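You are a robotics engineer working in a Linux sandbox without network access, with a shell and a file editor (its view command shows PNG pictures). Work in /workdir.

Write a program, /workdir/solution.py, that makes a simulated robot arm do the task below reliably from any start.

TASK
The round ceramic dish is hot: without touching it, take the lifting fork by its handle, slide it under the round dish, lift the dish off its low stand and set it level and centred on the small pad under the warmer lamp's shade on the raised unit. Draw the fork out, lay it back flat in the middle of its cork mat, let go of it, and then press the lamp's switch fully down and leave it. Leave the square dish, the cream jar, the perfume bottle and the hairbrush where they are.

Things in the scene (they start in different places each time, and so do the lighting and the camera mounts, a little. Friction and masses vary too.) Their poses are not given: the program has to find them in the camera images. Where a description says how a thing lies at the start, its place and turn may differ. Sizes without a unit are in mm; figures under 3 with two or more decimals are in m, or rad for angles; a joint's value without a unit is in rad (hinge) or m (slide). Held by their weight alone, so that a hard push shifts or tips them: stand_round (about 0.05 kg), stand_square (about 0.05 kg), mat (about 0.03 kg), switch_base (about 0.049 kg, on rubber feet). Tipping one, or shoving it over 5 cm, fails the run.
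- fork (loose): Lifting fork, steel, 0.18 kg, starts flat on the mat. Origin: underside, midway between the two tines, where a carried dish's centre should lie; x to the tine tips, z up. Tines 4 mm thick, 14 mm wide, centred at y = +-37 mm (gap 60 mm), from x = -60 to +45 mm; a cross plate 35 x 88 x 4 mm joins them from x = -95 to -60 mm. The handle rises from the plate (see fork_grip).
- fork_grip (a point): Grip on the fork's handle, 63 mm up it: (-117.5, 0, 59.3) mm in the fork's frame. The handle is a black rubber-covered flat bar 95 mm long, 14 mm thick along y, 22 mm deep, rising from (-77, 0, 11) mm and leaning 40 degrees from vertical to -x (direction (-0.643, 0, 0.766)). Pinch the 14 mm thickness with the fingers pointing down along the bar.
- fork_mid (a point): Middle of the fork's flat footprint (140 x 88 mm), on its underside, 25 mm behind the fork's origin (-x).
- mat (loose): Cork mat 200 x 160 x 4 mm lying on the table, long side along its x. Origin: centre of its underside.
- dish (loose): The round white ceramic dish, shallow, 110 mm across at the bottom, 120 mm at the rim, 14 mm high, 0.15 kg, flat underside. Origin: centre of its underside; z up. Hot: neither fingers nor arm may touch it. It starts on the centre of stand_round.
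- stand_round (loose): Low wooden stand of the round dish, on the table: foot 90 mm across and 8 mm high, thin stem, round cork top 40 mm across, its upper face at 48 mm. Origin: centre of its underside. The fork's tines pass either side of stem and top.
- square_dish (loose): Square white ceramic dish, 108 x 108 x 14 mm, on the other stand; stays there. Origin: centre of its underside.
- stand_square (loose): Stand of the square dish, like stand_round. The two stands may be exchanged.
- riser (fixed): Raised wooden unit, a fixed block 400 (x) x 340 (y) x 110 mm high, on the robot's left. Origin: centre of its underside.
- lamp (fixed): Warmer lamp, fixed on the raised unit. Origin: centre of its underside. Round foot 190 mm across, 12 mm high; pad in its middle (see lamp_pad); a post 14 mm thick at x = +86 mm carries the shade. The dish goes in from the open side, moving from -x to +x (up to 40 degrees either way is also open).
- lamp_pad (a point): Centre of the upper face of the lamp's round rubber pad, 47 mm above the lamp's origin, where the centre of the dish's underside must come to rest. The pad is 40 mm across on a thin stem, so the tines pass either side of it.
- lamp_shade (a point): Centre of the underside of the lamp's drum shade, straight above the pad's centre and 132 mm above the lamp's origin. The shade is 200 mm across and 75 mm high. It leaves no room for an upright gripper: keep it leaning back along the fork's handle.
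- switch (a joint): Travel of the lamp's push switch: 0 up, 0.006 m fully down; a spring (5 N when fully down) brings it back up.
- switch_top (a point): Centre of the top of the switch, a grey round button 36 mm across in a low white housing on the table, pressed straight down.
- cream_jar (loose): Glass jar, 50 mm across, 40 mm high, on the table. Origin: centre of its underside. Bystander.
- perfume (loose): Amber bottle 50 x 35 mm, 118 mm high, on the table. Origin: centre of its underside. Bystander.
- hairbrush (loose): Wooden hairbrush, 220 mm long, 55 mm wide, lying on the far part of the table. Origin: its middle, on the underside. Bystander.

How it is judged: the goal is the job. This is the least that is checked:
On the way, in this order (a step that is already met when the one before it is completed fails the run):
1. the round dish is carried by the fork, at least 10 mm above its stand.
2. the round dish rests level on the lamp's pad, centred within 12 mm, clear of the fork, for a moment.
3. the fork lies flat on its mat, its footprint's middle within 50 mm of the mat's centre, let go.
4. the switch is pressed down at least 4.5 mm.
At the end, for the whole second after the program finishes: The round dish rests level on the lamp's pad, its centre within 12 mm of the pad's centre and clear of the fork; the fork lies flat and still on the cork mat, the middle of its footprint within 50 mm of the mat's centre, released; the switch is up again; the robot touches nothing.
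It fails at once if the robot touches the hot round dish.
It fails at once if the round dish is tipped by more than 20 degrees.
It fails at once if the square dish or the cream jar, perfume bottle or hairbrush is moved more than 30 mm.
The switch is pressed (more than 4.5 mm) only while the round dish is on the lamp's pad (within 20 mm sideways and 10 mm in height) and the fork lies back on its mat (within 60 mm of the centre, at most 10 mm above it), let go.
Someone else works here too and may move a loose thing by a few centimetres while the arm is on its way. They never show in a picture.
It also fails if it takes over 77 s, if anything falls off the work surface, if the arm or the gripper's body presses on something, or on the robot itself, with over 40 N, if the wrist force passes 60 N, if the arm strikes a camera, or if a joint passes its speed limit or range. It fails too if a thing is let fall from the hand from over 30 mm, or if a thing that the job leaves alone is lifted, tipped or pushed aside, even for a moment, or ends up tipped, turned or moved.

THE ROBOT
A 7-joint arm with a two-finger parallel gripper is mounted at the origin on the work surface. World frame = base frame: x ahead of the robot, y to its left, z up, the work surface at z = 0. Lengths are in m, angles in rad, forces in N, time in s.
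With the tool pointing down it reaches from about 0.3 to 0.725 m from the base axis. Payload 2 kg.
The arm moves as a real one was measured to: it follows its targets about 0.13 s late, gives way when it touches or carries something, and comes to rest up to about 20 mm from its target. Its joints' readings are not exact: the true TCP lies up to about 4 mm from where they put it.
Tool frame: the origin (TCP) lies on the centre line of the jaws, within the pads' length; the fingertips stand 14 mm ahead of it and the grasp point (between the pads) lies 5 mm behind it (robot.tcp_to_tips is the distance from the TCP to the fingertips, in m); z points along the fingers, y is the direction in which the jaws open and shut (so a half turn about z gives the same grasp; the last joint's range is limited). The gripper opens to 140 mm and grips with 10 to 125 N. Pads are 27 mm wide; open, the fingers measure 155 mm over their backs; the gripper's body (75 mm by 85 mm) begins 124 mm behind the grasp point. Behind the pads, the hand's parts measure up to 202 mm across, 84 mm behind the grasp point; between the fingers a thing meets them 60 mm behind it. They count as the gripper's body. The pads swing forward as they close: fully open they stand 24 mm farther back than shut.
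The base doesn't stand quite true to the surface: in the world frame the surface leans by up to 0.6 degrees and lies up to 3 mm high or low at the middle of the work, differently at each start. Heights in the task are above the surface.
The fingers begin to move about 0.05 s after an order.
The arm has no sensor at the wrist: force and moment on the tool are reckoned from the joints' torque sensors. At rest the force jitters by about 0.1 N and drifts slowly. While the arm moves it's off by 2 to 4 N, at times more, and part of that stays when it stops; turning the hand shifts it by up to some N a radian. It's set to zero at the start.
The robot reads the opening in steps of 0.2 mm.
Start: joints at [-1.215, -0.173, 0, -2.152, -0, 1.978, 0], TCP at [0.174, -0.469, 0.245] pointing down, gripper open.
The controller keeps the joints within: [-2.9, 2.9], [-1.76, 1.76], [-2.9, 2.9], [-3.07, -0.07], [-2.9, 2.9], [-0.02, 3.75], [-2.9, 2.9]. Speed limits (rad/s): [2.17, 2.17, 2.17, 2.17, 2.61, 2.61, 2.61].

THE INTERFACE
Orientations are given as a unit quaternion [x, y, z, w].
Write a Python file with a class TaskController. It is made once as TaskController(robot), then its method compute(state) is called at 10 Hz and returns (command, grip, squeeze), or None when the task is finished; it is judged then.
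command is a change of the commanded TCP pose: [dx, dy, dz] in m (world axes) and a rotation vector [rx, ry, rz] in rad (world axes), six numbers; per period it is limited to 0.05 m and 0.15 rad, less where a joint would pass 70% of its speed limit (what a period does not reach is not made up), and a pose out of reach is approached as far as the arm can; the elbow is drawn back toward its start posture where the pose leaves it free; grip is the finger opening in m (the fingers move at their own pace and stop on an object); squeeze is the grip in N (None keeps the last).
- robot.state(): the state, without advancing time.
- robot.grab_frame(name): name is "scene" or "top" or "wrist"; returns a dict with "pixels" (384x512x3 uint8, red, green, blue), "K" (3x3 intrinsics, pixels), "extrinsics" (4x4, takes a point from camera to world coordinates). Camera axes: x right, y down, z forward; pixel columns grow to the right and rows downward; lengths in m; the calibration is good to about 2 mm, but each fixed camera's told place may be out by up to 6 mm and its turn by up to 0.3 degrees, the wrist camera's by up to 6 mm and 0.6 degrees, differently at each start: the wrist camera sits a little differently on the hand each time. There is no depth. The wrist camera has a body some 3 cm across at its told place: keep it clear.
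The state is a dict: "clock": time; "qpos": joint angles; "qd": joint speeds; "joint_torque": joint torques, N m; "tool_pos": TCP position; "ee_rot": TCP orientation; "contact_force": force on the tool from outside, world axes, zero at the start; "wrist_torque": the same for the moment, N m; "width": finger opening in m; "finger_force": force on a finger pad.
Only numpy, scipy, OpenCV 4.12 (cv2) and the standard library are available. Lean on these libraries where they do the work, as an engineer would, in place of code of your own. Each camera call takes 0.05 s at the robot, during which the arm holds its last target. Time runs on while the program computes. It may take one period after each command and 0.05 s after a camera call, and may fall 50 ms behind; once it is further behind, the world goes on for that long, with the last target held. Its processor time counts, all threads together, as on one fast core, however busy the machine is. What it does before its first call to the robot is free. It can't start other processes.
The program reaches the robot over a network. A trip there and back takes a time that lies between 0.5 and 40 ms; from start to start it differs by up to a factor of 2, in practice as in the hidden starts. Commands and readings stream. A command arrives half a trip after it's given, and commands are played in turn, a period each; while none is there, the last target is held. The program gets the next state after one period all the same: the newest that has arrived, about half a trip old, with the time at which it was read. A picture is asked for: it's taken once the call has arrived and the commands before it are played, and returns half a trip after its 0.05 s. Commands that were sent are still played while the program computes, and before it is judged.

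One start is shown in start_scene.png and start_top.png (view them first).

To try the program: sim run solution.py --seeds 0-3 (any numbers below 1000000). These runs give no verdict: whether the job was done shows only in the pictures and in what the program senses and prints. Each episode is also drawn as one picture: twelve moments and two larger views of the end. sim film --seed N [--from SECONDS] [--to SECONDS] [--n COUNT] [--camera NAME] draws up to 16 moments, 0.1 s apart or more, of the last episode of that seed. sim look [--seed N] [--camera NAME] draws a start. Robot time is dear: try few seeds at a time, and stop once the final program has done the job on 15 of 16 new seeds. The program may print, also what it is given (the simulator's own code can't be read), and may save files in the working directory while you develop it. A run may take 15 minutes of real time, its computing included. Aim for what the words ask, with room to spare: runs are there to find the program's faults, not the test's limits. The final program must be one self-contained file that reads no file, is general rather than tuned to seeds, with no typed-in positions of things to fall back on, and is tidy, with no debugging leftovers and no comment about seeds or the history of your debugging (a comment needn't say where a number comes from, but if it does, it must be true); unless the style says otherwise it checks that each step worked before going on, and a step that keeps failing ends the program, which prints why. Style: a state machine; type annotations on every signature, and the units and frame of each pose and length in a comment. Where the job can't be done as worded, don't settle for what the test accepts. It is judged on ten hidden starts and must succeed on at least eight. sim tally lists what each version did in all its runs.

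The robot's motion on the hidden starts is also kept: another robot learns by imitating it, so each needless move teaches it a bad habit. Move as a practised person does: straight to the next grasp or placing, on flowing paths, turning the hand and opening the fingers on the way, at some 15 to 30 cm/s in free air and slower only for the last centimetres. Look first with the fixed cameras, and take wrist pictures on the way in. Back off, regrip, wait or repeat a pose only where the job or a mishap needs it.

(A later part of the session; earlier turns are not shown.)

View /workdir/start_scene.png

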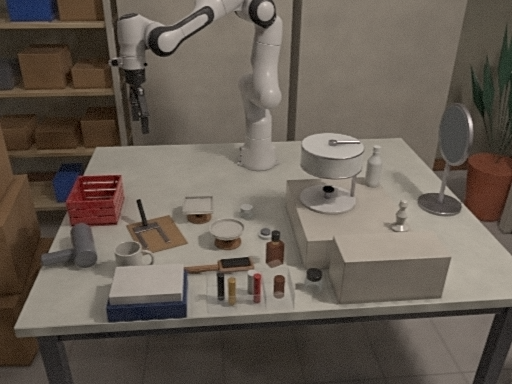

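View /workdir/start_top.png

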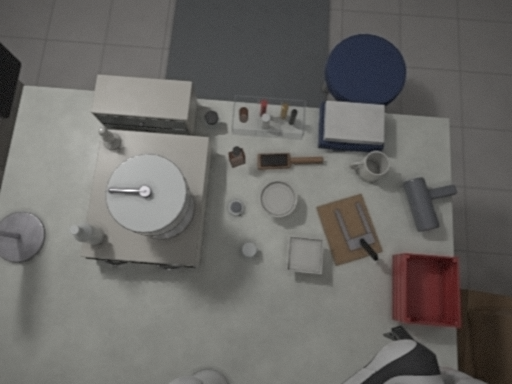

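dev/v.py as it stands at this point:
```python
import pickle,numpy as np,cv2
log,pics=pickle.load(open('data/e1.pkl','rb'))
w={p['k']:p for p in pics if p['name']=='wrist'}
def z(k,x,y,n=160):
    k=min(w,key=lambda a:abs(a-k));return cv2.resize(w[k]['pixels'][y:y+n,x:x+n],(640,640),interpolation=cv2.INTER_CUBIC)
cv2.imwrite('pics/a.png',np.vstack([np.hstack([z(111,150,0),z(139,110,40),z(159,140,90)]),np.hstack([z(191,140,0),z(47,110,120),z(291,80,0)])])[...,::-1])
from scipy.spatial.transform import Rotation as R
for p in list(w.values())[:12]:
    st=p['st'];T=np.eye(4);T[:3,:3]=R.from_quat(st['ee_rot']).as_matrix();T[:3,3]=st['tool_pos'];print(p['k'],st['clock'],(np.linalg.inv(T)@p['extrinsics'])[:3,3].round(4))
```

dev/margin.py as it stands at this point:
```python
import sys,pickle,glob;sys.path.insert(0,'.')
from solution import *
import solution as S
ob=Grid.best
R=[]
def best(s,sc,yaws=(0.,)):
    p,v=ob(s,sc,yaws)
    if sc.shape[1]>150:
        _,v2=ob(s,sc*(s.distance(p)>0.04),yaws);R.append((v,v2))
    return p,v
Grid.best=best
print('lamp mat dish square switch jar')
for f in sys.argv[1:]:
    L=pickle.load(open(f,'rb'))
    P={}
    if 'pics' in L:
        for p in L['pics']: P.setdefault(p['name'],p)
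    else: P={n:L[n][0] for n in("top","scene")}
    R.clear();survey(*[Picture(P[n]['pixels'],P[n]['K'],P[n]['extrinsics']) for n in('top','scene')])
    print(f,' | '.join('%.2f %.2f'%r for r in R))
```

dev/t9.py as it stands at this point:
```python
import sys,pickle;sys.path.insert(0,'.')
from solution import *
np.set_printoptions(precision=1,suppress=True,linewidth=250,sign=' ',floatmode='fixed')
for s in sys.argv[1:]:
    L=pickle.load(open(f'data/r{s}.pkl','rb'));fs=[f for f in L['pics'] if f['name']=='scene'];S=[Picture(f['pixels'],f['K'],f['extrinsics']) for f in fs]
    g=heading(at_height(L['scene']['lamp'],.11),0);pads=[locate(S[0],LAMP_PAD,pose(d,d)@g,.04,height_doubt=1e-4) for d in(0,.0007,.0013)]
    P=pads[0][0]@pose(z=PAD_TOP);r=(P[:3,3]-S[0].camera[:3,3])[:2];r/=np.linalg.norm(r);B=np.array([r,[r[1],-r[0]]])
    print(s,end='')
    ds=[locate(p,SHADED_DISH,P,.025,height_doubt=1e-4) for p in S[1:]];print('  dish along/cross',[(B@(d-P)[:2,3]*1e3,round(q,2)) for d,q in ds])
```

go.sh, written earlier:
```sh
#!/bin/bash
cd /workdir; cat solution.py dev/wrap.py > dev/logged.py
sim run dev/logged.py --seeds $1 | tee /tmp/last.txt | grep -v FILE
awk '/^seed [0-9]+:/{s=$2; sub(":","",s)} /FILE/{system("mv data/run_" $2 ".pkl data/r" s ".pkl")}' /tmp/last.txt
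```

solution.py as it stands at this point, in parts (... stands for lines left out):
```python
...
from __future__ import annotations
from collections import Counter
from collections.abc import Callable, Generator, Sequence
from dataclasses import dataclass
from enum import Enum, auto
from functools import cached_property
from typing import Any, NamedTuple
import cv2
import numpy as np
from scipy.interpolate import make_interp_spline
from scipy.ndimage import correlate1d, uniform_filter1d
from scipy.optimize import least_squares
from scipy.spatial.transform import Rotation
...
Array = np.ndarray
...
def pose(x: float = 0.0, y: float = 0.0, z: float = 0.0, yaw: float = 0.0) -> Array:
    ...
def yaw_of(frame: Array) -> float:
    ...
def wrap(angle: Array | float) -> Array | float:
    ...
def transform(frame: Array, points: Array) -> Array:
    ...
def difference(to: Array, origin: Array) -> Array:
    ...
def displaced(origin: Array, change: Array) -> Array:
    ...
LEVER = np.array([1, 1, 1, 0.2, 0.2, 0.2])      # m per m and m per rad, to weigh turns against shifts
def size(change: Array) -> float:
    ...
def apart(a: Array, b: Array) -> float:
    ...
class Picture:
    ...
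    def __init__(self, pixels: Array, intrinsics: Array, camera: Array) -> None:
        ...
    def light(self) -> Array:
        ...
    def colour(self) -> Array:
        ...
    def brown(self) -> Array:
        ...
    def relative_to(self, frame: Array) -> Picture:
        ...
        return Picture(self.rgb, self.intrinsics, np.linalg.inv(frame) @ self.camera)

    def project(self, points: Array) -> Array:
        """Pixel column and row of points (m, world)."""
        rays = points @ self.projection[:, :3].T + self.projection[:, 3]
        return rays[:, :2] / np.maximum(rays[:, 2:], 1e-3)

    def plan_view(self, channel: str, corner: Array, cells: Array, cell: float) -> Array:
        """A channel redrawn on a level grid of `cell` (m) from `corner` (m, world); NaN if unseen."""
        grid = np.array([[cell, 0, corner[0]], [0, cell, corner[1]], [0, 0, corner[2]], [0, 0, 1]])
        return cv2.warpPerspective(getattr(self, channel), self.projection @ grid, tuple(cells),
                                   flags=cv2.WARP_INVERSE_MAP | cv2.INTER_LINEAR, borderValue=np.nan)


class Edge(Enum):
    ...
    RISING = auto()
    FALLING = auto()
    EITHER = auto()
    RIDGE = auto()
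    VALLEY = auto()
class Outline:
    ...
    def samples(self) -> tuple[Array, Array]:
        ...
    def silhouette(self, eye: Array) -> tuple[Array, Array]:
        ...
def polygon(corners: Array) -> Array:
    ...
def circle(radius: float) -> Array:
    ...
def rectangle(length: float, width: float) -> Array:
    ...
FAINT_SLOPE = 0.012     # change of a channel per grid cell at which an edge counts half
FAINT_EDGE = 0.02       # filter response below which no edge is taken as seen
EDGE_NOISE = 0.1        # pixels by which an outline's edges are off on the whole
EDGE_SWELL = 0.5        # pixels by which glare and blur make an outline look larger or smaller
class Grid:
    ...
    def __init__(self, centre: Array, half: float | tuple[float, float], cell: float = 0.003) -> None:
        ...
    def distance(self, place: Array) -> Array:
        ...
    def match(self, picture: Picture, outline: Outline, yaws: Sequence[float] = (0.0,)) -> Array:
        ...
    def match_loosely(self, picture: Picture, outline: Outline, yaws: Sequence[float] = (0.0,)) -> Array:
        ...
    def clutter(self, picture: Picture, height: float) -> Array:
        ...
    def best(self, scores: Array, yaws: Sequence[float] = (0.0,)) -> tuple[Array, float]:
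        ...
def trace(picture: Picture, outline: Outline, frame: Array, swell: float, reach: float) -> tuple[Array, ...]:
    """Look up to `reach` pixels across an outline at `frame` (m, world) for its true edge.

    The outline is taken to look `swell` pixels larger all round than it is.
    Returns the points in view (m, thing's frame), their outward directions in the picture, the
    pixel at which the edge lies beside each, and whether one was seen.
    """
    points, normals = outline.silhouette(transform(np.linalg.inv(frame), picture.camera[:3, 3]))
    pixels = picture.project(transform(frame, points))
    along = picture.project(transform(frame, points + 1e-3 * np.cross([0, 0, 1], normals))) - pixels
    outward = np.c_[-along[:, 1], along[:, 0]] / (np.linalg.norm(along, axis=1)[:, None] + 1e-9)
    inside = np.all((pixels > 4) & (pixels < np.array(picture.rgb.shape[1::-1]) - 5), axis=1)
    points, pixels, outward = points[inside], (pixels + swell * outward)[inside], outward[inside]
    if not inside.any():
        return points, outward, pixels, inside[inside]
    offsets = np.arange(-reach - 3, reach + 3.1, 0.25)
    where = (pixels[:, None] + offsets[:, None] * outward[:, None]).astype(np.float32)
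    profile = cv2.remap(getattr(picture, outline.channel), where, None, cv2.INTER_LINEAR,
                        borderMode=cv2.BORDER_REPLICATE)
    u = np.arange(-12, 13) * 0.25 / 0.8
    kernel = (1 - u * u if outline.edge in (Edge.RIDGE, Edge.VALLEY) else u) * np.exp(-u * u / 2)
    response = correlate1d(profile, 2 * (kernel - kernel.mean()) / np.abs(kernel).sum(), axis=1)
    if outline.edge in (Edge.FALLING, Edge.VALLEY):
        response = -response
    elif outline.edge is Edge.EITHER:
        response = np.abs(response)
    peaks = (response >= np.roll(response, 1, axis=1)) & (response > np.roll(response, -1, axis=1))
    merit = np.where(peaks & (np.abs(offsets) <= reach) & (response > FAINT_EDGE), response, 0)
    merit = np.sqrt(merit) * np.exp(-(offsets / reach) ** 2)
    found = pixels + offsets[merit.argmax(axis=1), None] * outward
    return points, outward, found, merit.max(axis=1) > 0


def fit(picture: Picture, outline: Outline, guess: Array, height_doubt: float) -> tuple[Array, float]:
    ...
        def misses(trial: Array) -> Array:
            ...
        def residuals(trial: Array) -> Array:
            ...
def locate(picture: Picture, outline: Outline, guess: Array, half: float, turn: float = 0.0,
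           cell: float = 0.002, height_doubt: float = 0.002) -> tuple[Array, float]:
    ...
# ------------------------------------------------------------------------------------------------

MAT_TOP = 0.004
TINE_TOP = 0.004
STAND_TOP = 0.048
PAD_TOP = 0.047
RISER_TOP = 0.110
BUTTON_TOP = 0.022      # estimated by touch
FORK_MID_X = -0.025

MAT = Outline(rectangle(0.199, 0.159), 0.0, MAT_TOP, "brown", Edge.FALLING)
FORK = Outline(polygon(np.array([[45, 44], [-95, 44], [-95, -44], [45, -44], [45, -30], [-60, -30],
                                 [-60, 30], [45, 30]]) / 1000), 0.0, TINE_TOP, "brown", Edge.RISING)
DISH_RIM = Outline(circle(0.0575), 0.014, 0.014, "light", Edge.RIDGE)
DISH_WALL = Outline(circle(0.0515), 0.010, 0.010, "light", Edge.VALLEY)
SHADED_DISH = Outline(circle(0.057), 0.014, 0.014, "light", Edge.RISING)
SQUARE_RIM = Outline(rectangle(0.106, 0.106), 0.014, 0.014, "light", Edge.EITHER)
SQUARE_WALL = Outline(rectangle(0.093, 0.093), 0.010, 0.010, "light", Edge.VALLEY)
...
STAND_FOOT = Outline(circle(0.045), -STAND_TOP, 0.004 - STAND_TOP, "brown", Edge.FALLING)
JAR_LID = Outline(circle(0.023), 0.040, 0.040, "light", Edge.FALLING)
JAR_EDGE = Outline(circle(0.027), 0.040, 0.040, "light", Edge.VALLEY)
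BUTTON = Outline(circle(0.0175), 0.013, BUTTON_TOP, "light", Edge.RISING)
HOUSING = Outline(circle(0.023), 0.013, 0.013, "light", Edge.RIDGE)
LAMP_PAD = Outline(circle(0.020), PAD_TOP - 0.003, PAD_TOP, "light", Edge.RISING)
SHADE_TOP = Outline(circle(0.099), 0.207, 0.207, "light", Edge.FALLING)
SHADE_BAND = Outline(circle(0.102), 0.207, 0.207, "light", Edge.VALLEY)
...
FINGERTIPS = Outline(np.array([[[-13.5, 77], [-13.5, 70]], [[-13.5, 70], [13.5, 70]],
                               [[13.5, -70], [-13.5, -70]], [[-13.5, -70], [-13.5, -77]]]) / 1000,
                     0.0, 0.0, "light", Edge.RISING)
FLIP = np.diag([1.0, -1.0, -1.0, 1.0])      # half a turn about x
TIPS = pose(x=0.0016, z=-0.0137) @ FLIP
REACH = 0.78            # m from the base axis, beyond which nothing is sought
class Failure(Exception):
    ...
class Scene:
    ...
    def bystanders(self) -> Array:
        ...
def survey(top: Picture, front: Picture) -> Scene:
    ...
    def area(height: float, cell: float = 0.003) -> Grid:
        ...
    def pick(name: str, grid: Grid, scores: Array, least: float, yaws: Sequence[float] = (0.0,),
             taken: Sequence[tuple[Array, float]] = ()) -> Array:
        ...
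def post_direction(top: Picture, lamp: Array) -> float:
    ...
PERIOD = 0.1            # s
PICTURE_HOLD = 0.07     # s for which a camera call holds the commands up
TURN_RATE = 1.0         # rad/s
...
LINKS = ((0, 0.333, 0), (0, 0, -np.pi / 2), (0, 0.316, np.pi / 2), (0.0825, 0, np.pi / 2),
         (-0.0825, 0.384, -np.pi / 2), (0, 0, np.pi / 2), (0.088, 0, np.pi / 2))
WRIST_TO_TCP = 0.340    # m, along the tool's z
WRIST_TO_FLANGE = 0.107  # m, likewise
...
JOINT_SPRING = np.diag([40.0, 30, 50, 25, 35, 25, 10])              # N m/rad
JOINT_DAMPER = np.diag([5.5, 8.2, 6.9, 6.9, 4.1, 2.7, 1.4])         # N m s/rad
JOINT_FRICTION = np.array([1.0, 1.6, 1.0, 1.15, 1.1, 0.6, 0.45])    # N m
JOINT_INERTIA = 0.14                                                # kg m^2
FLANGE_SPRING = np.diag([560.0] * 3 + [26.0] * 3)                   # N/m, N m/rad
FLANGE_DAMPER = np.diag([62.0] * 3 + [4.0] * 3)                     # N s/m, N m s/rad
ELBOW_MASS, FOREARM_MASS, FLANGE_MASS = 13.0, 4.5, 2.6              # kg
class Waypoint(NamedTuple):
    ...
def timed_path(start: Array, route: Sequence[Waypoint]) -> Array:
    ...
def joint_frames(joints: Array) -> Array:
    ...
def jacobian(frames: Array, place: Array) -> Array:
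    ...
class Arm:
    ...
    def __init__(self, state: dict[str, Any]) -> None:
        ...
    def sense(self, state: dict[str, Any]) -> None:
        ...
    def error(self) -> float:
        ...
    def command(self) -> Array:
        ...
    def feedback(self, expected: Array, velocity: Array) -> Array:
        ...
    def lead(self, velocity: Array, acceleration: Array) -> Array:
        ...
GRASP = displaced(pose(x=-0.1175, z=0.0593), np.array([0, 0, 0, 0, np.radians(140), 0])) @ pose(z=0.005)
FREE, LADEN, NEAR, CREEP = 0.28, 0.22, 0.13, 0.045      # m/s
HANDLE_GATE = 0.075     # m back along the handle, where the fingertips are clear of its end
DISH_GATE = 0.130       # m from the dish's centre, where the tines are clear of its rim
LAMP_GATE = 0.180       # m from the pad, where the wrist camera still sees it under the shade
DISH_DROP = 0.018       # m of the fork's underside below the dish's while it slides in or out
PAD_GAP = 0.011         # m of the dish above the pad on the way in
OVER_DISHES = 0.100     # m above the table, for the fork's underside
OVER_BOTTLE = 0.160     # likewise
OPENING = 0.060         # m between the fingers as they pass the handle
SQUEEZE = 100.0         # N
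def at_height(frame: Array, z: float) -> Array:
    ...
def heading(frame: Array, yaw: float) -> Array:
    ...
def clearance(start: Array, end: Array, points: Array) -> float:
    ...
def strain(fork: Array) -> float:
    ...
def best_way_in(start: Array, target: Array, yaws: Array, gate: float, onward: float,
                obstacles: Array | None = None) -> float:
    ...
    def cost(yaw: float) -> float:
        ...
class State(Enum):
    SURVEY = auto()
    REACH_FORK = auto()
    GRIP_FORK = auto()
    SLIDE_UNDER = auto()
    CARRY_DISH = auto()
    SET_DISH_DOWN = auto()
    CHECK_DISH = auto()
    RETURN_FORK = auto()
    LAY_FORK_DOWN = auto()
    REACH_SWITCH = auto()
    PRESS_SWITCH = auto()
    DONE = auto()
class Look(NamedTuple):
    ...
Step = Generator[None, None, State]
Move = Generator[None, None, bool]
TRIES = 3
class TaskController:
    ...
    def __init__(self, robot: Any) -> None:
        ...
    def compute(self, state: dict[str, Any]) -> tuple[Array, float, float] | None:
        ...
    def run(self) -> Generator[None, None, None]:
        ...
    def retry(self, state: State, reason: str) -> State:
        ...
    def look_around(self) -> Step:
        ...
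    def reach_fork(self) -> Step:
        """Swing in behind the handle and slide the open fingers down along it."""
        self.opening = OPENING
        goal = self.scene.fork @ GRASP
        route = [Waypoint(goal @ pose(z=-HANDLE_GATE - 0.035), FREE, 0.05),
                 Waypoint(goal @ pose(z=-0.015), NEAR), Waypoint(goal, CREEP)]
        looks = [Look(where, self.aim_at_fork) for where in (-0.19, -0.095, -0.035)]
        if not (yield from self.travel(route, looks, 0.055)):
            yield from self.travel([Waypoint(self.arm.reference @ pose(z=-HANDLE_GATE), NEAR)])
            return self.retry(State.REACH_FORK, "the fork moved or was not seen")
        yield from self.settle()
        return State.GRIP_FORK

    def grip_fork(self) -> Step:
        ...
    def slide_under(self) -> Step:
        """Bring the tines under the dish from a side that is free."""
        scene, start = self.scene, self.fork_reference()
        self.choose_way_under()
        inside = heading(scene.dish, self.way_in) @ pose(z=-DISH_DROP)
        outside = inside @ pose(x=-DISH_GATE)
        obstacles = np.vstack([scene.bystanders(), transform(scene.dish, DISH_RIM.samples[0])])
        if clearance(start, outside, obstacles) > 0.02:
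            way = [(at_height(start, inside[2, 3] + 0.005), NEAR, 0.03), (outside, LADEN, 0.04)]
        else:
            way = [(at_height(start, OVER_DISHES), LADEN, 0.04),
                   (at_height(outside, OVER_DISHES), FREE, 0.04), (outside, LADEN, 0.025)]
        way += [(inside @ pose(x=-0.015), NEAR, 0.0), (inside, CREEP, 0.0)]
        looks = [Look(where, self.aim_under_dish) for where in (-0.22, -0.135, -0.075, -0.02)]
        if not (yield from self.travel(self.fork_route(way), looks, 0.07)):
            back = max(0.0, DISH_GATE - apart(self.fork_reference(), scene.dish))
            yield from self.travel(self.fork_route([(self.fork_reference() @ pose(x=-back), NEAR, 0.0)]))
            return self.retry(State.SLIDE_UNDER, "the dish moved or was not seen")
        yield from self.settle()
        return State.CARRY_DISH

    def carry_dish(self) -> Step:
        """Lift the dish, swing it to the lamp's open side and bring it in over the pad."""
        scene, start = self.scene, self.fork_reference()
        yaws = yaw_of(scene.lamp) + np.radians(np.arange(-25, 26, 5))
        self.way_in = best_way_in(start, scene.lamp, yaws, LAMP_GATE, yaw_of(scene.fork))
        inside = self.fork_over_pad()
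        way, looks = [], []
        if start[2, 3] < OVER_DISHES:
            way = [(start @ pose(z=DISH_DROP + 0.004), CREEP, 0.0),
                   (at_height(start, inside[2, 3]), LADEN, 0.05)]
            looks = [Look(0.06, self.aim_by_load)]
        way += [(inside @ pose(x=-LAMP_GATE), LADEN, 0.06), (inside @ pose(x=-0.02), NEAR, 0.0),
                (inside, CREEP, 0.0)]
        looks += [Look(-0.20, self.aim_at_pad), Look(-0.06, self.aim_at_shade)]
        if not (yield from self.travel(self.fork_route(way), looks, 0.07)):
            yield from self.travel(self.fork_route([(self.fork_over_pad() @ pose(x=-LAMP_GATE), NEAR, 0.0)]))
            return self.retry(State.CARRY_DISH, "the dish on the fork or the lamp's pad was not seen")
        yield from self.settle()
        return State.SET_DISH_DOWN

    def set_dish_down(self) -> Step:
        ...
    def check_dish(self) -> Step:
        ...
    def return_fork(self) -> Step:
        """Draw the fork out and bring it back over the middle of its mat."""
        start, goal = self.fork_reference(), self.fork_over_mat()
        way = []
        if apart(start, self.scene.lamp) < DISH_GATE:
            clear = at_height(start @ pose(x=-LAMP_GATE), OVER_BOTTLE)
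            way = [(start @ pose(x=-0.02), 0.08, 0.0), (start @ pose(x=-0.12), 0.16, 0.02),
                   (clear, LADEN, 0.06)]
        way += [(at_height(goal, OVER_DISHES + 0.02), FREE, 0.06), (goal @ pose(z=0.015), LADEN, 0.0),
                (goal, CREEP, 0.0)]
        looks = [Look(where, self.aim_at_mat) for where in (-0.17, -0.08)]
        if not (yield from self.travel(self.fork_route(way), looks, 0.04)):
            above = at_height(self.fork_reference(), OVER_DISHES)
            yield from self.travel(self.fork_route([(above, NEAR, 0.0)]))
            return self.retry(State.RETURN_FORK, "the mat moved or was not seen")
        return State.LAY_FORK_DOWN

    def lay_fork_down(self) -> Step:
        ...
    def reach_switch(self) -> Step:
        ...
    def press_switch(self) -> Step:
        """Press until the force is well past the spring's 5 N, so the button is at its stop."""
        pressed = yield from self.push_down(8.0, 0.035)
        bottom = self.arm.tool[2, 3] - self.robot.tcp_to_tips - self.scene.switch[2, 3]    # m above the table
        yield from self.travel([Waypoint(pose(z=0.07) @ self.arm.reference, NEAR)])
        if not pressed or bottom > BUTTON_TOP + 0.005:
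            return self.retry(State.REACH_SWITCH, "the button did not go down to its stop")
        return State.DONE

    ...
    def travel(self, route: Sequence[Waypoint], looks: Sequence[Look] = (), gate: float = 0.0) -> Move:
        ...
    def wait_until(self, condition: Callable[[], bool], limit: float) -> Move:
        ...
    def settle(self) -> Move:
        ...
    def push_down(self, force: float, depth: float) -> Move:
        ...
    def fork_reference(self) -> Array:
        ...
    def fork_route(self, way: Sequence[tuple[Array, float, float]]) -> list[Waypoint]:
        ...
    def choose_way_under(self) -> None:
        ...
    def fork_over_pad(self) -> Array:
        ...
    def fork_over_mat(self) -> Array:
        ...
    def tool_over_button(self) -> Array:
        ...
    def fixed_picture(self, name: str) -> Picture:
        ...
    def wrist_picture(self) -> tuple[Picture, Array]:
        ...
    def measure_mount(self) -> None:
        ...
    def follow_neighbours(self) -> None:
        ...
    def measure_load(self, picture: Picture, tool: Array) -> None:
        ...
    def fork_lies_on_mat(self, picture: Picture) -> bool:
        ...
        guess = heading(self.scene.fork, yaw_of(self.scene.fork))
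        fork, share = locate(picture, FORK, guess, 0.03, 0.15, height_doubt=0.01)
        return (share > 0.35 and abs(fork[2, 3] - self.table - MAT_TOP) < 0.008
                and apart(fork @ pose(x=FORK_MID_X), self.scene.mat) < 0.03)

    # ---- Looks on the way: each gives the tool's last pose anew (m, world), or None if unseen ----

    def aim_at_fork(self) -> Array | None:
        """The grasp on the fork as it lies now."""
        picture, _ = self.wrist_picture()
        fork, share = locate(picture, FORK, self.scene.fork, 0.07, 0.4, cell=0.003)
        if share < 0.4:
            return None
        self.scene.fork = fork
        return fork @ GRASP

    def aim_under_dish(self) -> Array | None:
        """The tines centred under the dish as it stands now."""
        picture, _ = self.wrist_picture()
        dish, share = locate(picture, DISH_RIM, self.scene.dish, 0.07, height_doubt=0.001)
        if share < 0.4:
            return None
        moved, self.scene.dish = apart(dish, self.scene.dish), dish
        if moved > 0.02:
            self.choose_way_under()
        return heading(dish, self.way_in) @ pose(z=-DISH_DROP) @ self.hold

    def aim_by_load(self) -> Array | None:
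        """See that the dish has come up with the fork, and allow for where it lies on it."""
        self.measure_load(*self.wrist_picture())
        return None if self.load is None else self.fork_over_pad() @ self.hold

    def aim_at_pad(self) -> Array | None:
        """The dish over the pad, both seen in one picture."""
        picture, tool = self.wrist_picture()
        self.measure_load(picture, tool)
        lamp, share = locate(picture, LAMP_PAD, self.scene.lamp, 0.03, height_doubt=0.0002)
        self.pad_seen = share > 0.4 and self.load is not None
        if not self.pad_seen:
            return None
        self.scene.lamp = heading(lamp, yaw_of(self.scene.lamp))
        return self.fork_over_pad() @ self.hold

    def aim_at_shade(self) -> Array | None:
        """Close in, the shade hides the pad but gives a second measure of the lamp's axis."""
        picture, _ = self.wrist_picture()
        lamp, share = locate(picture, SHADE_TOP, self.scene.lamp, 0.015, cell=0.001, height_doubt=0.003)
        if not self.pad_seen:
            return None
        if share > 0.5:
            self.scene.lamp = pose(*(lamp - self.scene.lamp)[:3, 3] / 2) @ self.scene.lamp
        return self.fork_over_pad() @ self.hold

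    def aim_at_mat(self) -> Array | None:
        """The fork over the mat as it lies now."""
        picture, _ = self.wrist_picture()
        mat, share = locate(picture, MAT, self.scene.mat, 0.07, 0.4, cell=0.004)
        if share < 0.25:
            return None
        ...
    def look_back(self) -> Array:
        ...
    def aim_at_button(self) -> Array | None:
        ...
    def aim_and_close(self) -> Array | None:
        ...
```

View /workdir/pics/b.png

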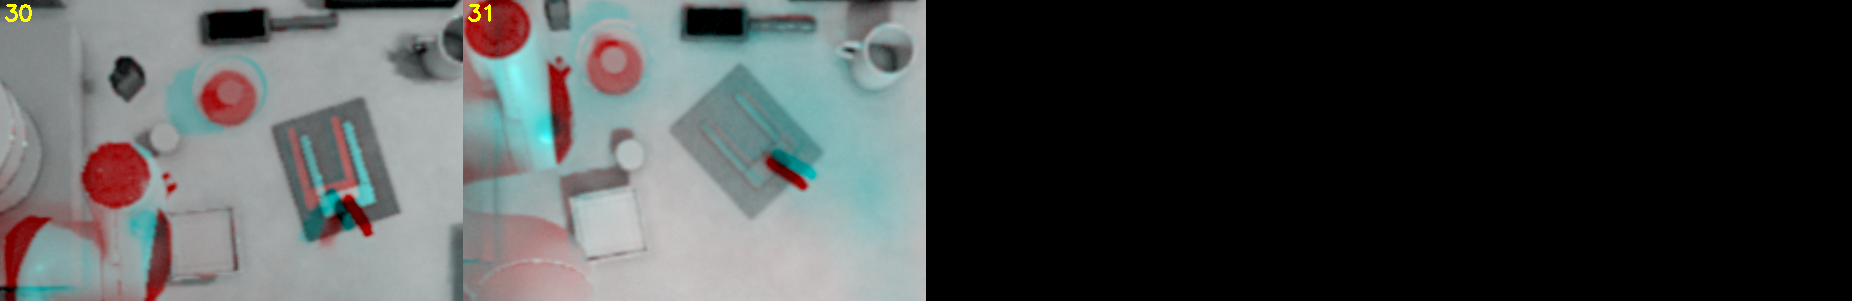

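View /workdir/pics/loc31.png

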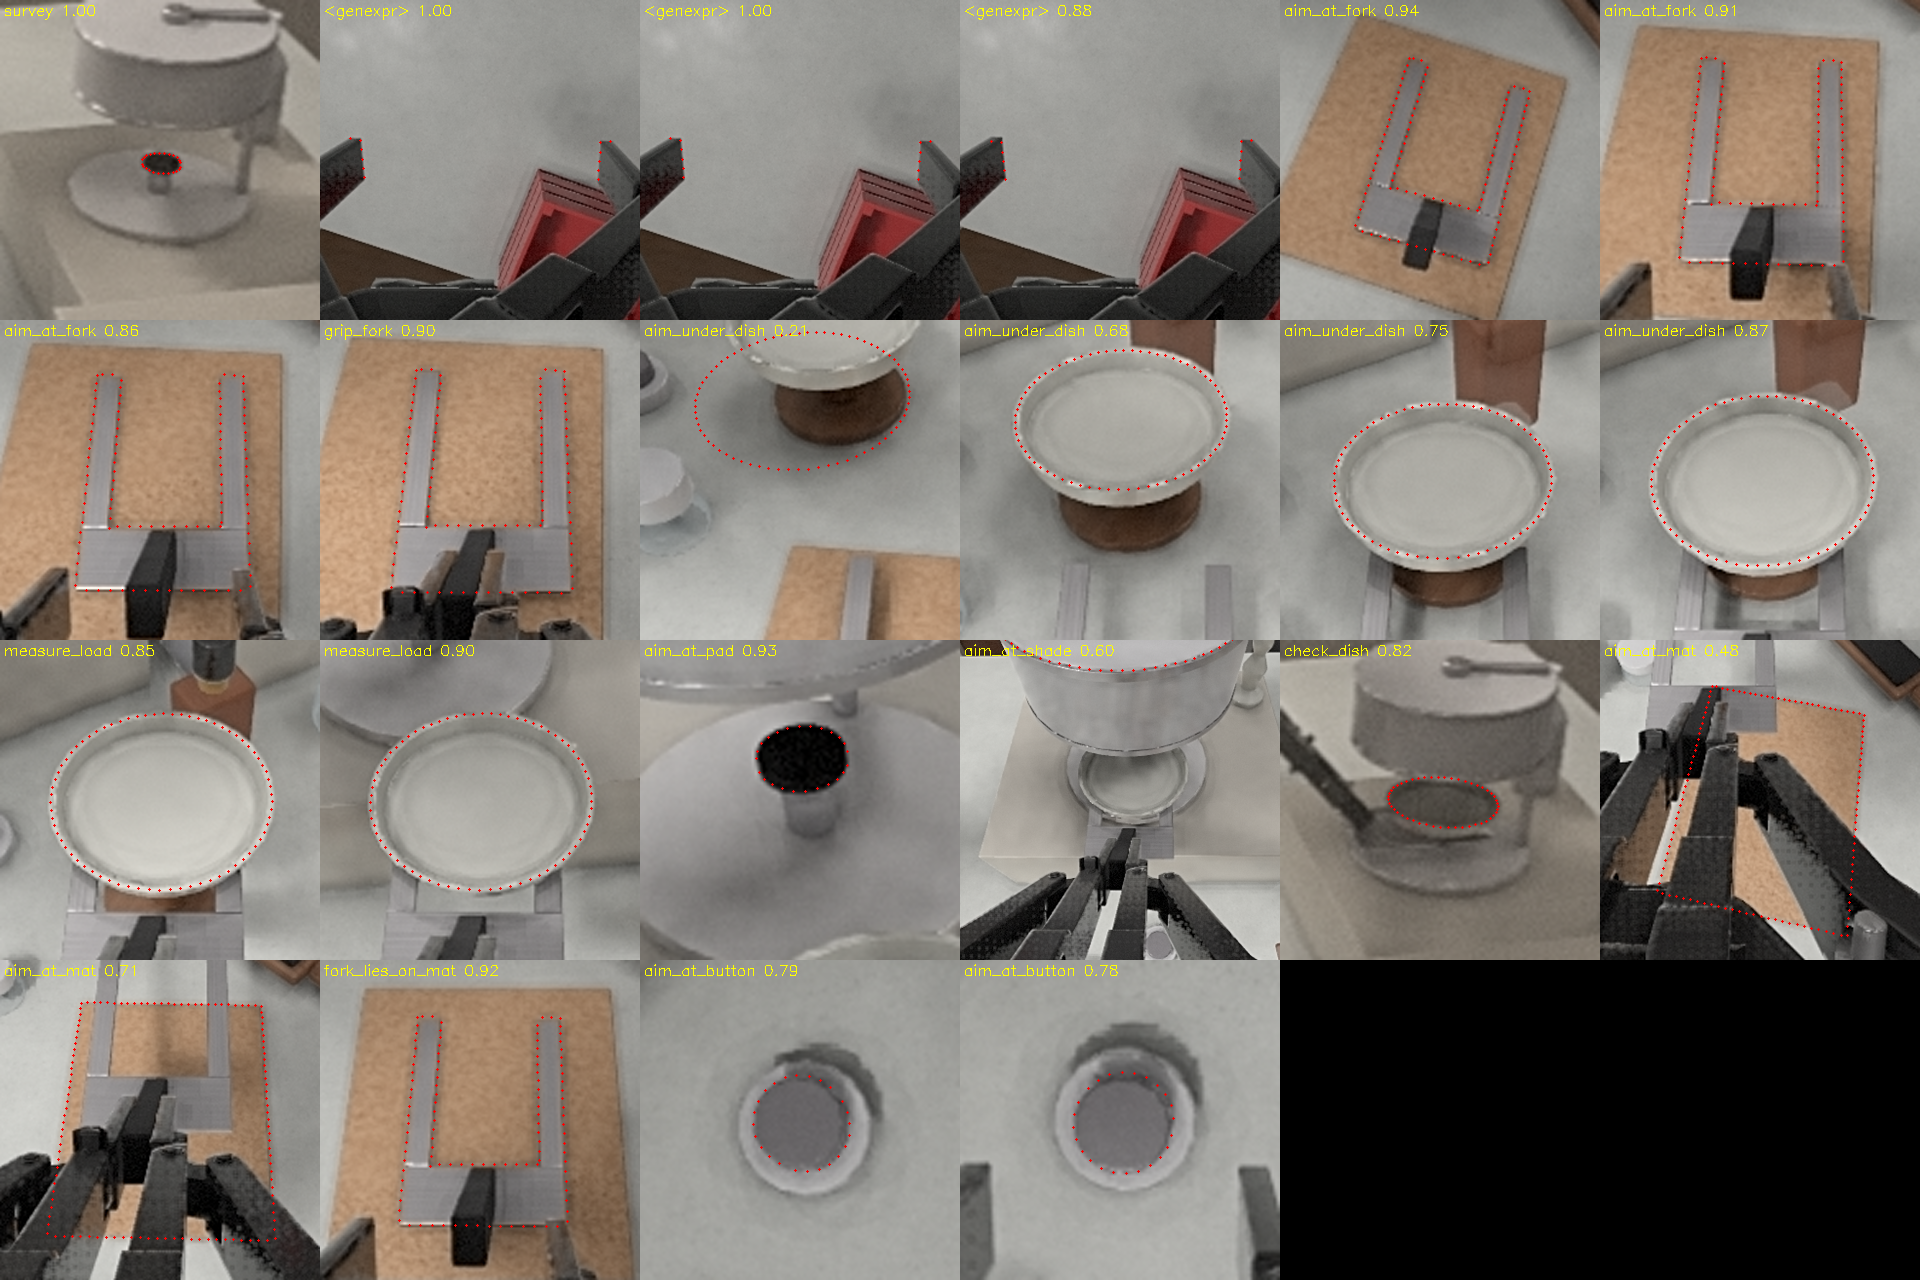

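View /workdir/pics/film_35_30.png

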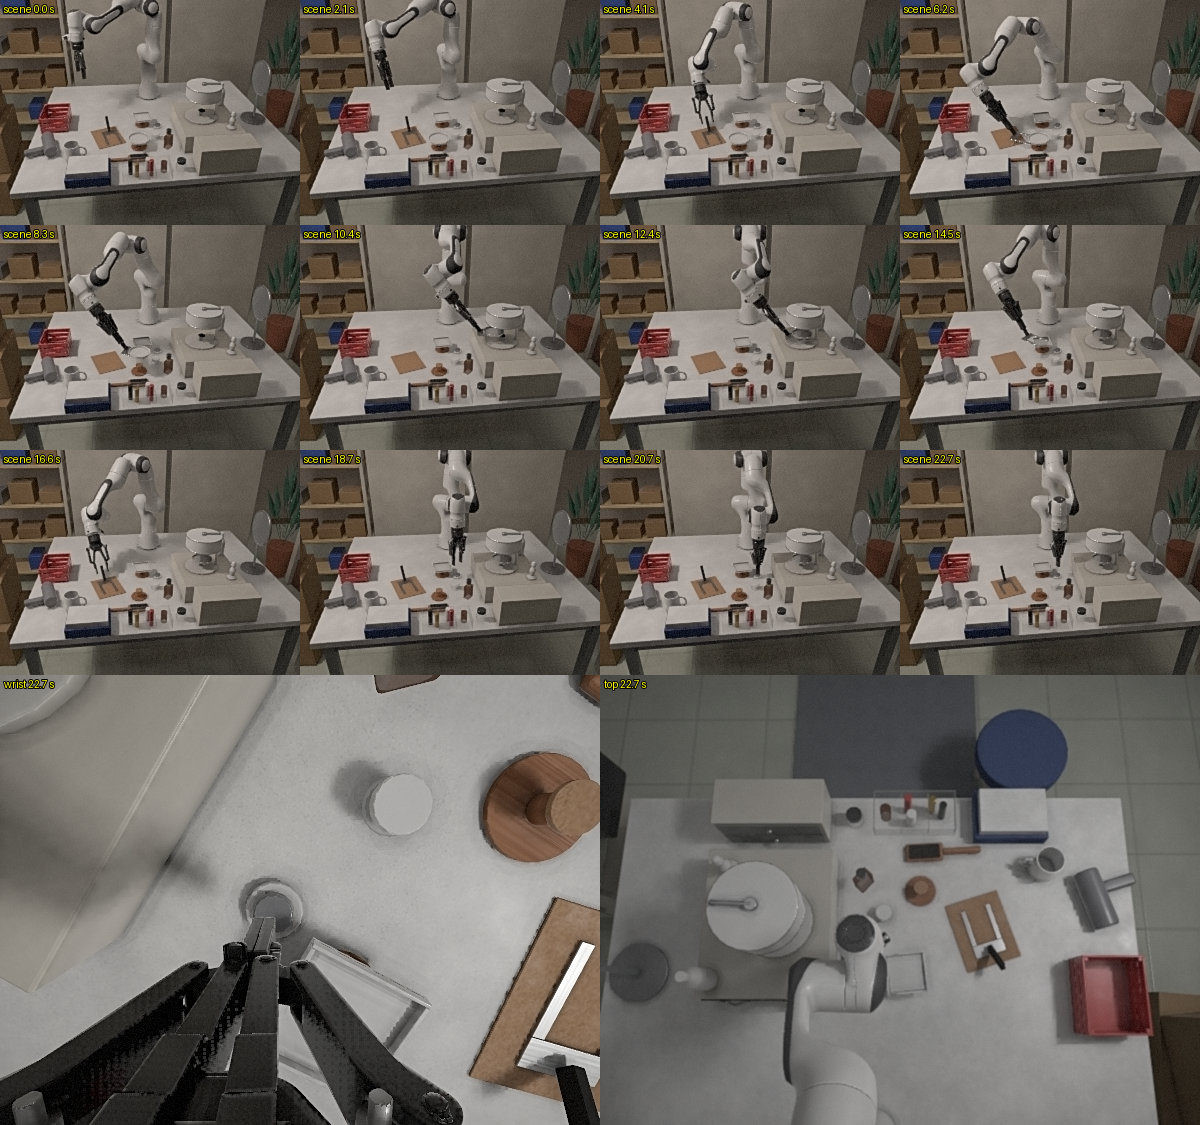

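```bash
cd /workdir && cat > /tmp/v.py <<'EOF'
import sys,pickle;sys.path.insert(0,'.')
from solution import *
L=pickle.load(open('data/r30.pkl','rb'));g=lambda n:[Picture(f['pixels'],f['K'],f['extrinsics']) for f in L['pics'] if f['name']==n];T,F=g('top'),g('scene');S=survey(T[0],F[0])
print(S.switch[:3,3],[c['guess'][:3,3] for c in L['loc'] if c['who']=='aim_at_button'])
r=[]
for P in (T[0],T[1],F[0],F[1],F[-1]):
    u=P.project(S.switch[None,:3,3]+[0,0,.022])[0];im=cv2.resize(cv2.getRectSubPix(P.rgb,(60,60),tuple(map(float,u))),(300,300),interpolation=cv2.INTER_CUBIC).clip(0,255).astype(np.uint8);cv2.circle(im,(150,150),2,(255,0,0),-1);r.append(im)
cv2.imwrite('pics/a.png',np.hstack(r)[...,::-1])
EOF
python3 /tmp/v.py
```

View /workdir/pics/a.png

```text
[ 0.441 -0.018  0.   ] [array([ 0.441     , -0.018     , -0.00190312]), array([ 0.44872521,  0.0018988 , -0.0018009 ])]
```

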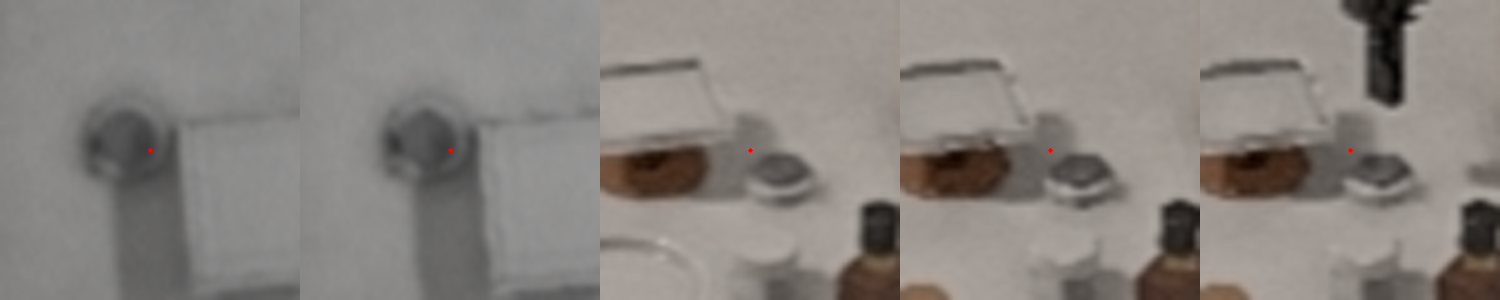

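```bash
cd /workdir && python3 dev/margin.py data/r3[01].pkl; cat > dev/press.py <<'EOF'
import sys,pickle,numpy as np
np.set_printoptions(precision=1,suppress=True,linewidth=220)
for s in sys.argv[1:]:
    L=pickle.load(open(f'data/r{s}.pkl','rb'));z0=L['scene']['switch'][2,3]
    for tag,off in(('lay_fork_down',None),('press_switch',.014+z0)):
        I=[i for i,l in enumerate(L['log']) if l['tag']==tag];ls=L['log'][I[0]:I[-1]+2]
        o=off if off is not None else (L['hold'][2,3]+L['scene']['mat'][2,3]*0+L['scene']['switch'][2,3]*0)
        f0=ls[0]['contact_force'][2]
        print(s,tag[:5],' '.join('%.1f/%.0f'%((l['T'][2,3]-o)*1e3,l['contact_force'][2]-f0) for l in ls[:15]))
EOF
python3 dev/press.py 3 9 14 17 30 31
```

```text
lamp mat dish square switch jar
data/r30.pkl 1.73 0.85 | 0.95 0.45 | 1.57 0.77 | 1.50 0.89 | 1.64 1.43 | 1.81 1.11
data/r31.pkl 1.54 0.84 | 0.96 0.49 | 1.24 0.66 | 1.59 0.88 | 2.01 1.40 | 1.85 1.15
3 lay_f 3.1/0 3.1/1 2.3/1 0.8/1 -1.1/1 -2.2/3 -2.4/2 -2.4/2
3 press 21.9/0 21.9/-0 21.5/0 20.8/-0 19.8/-0 18.3/1 16.2/2 14.2/3 12.5/4 10.9/5 10.4/16 10.4/18 10.6/11 11.1/4 13.6/2
9 lay_f 8.5/0 8.0/-0 7.5/-0 5.8/-1 3.4/-0 1.6/3 1.5/1 1.0/2
9 press 21.7/0 21.3/0 20.7/0 19.7/2 19.0/2 18.4/3 17.6/4 16.6/4 15.1/5 13.3/18 13.3/17 13.5/11 14.0/5 16.7/2 22.1/-1
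14 lay_f 8.0/0 8.4/1 7.6/1 5.3/1 3.5/2 3.3/2 3.4/2
14 press 27.8/0 27.0/1 25.3/1 22.5/1 19.5/2 17.7/3 17.1/3 16.4/4 14.9/5 13.7/11 13.7/11 13.8/5 14.5/4 18.3/2 24.6/-0
17 lay_f 7.4/0 8.0/-0 7.5/-0 5.6/-0 2.9/0 2.3/2 2.1/4 1.8/2 0.9/1
17 press 28.5/0 27.6/0 25.7/-0 22.7/1 20.5/2 19.1/3 18.0/3 16.8/14 16.8/11 17.0/4 18.2/1 23.1/-2 30.1/-3 39.5/-2 50.5/-2
30 lay_f 6.7/0 6.7/1 5.5/0 3.0/0 1.9/3 1.7/2 1.7/2
30 press 27.5/0 26.8/0 25.0/-0 22.1/-0 19.3/1 17.5/2 16.4/3 15.3/4 13.7/12 13.7/13 13.9/5 15.5/3 20.8/-0 28.1/-1 37.8/-1
31 lay_f 8.7/0 9.1/0 8.2/0 5.6/1 3.4/5 3.4/3 3.7/3
31 press 28.6/0 27.8/0 25.9/-0 22.9/-0 20.3/2 19.3/3 18.7/3 17.5/3 15.8/14 15.8/9 16.0/4 16.7/2 20.7/-0 27.2/-2 35.5/-2
```

```bash
cd /workdir && cat > /tmp/e.py <<'EOF'
s=open('solution.py').read()
def rep(a,b):
    global s
    assert s.count(a)==1,(s.count(a),a)
    s=s.replace(a,b)
rep('''BUTTON_TOP = 0.022      # estimated by touch
''','''BUTTON_TOP = 0.022      # estimated by touch
BUTTON_TRAVEL = 0.006
''')
rep('''        if not pressed or bottom > BUTTON_TOP + 0.005:''','''        if not pressed or abs(bottom - (BUTTON_TOP - BUTTON_TRAVEL)) > 0.009:''')
rep('''    def plan_view(self, channel''','''    def shows(self, points: Array) -> Array:
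        """Which points (m, world) lie well within the picture's bounds."""
        pixels = self.project(points)
        return np.all((pixels > 4) & (pixels < np.array(self.rgb.shape[1::-1]) - 5), axis=1)

    def plan_view(self, channel''')
rep('''    inside = np.all((pixels > 4) & (pixels < np.array(picture.rgb.shape[1::-1]) - 5), axis=1)
''','''    inside = picture.shows(transform(frame, points))
''')
rep('''        picture, _ = self.wrist_picture()
        dish, share = locate(picture, DISH_RIM, self.scene.dish, 0.07, height_doubt=0.001)
''','''        picture, _ = self.wrist_picture()
        if picture.shows(transform(self.scene.dish, DISH_RIM.samples[0])).mean() < 0.6:
            return None
        dish, share = locate(picture, DISH_RIM, self.scene.dish, 0.07, height_doubt=0.001)
''')
open('solution.py','w').write(s)
EOF
python3 /tmp/e.py
cat > dev/inj.py <<'EOF'

# ======== dev: make early looks wrong, as if things were moved afterwards ========
_n=Counter();_loc2=locate;_survey=survey
_OFF={'aim_at_fork':(pose(.02,-.028),1),'aim_under_dish':(pose(-.025,-.025),2),'aim_at_mat':(pose(.025,-.02),1),'aim_at_button':(pose(-.02,-.025),1),'aim_at_pad':(pose(0,.009),9),'aim_at_shade':(pose(0,.009),9)}
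def locate(picture,o,guess,*a,**k):
    who=_in.currentframe().f_back.f_code.co_name
    F,q=_locate(picture,o,guess,*a,**k);_n[who]+=1
    if who in _OFF and _n[who]<=_OFF[who][1]: F=_OFF[who][0]@F
    _L['loc'].append(dict(who=who,pic=len(_L['pics'])-1,cam=picture.camera,guess=guess,F=F,q=q,outs=[n for n,v in globals().items() if v is o],k=len(_L['log'])))
    return F,q
EOF
sed 's#dev/wrap.py >#dev/wrap.py dev/inj.py >#; s#dev/logged.py#dev/injected.py#g' dev/go.sh > dev/goi.sh; chmod +x dev/goi.sh; dev/goi.sh 32;  python3 dev/rep.py l 32; python3 dev/t9.py 32
```

```text
seed 32: ran (27.87 s, 0.77 s of it while the program computed)
  peaks (forces smoothed over 0.04 s; joint_speed as a share of its limit): {'wrist_N': 17.18, 'joint_speed': 0.53}
  printed:
    Trying SLIDE_UNDER again: the dish moved or was not seen.
    Trying SET_DISH_DOWN again: the dish is 10 mm off centre.
    Done: the dish is on the pad, the fork on its mat, and the switch was pressed.
seed 32 drawn, picture: /workdir/pics/film_36_32.png
1 run
== seed 32 mount [ 1.3 -0.1  1.4] hold [ 0.5 -0.4 -2.1] [ 0.1  0.1  0.0] cpu max 0.06
  off-path max mm @end time: reach_for 4.6@4.3 grip_fork 3.0@4.6 slide_und 10.5@9.2 carry_dis 4.5@12.9 set_dish_ 2.6@16.5 check_dis 1.6@15.3 return_fo 7.0@20.1 lay_fork_ 5.9@20.9 reach_swi 7.7@24.5 press_swi 4.7@26.3 end 0.4@26.4
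    0 survey         [ 479.5  281.1  110.0] yaw 0.0 q 1.00 moved [-10.5  -6.9  -0.0]
    0 <genexpr>      [-1.5 -0.7  1.4] yaw -0.5 q 1.00 moved [-1.5 -0.7  5.4]
    0 <genexpr>      [-1.5 -0.7  1.6] yaw -0.5 q 1.00 moved [-1.5 -0.7  1.6]
    0 <genexpr>      [-1.6 -0.7  1.7] yaw -0.5 q 1.00 moved [-1.6 -0.7 -2.3]
   14 aim_at_fork    [ 569.1 -314.1    3.3] yaw 38.8 q 0.89 moved [ 20.1 -32.1  -0.7]
   18 aim_at_fork    [ 548.3 -285.5    3.3] yaw 39.6 q 0.89 moved [-20.9  28.7  -0.0]
   23 aim_at_fork    [ 547.0 -284.9    3.1] yaw 39.8 q 0.95 moved [-1.3  0.6 -0.2]
   35 grip_fork      [ 546.3 -284.6    3.6] yaw 39.8 q 0.93 moved [-0.7  0.3  0.6]
   42 aim_under_dish [554.6 -59.8  47.6] yaw -0.9 q 0.75 moved [-30.4 -29.8  -0.0]
   46 aim_under_dish [556.1 -61.6  47.7] yaw -0.4 q 0.79 moved [ 1.5 -1.8  0.0]
   50 aim_under_dish [582.5 -37.5  47.7] yaw -0.2 q 1.00 moved [ 26.4  24.1   0.0]
   60 aim_under_dish [582.6 -38.5  47.8] yaw -0.1 q 1.00 moved [ 0.1 -0.9  0.1]
   62 aim_under_dish [583.3 -37.8  47.9] yaw -0.5 q 1.00 moved [ 0.8  0.6  0.1]
   67 aim_under_dish [582.4 -37.0  48.0] yaw -0.8 q 0.95 moved [-0.9  0.9  0.1]
   71 aim_under_dish [582.5 -38.1  48.0] yaw -0.9 q 1.00 moved [ 0.1 -1.1  0.0]
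   85 measure_load   [-0.3 -2.0  4.0] yaw 0.2 q 0.98 moved [-0.3 -2.0 -0.0]
   93 measure_load   [-0.7 -2.2  4.1] yaw -0.8 q 0.93 moved [-0.7 -2.2  0.1]
   93 aim_at_pad     [ 483.0  287.7  109.6] yaw 120.0 q 0.92 moved [-7.0 -0.3 -0.0]
  103 aim_at_shade   [ 485.3  291.5  107.8] yaw 120.0 q 0.90 moved [ 2.3  3.8 -1.9]
  122 check_dish     [ 476.4  293.0  157.0] yaw 0.0 q 0.90 moved [-3.1 11.9  0.0]
  146 check_dish     [ 470.3  282.4  157.0] yaw 0.0 q 0.81 moved [-9.2  1.3  0.0]
  170 aim_at_mat     [ 547.1 -302.4   -1.6] yaw 39.4 q 0.20 moved [ 19.1 -26.4  -1.2]
  173 aim_at_mat     [ 525.4 -285.0   -3.1] yaw 42.4 q 0.47 moved [-2.6 -9.0 -2.8]
  194 fork_lies_on_mat [ 548.1 -271.1    6.9] yaw 41.7 q 0.96 moved [-2.2 -1.1  2.4]
  207 aim_at_button  [437.1  18.8  -0.2] yaw -0.0 q 0.69 moved [-21.9 -32.2   0.1]
  211 aim_at_button  [458.8  42.4  -0.2] yaw -0.0 q 0.85 moved [ 21.7  23.6   0.0]
32  dish along/cross [(array([  7.0,  10.3]), 0.9), (array([ 9.0, -1.8]), 0.81), (array([ 8.4, -2.0]), 0.85)]
```

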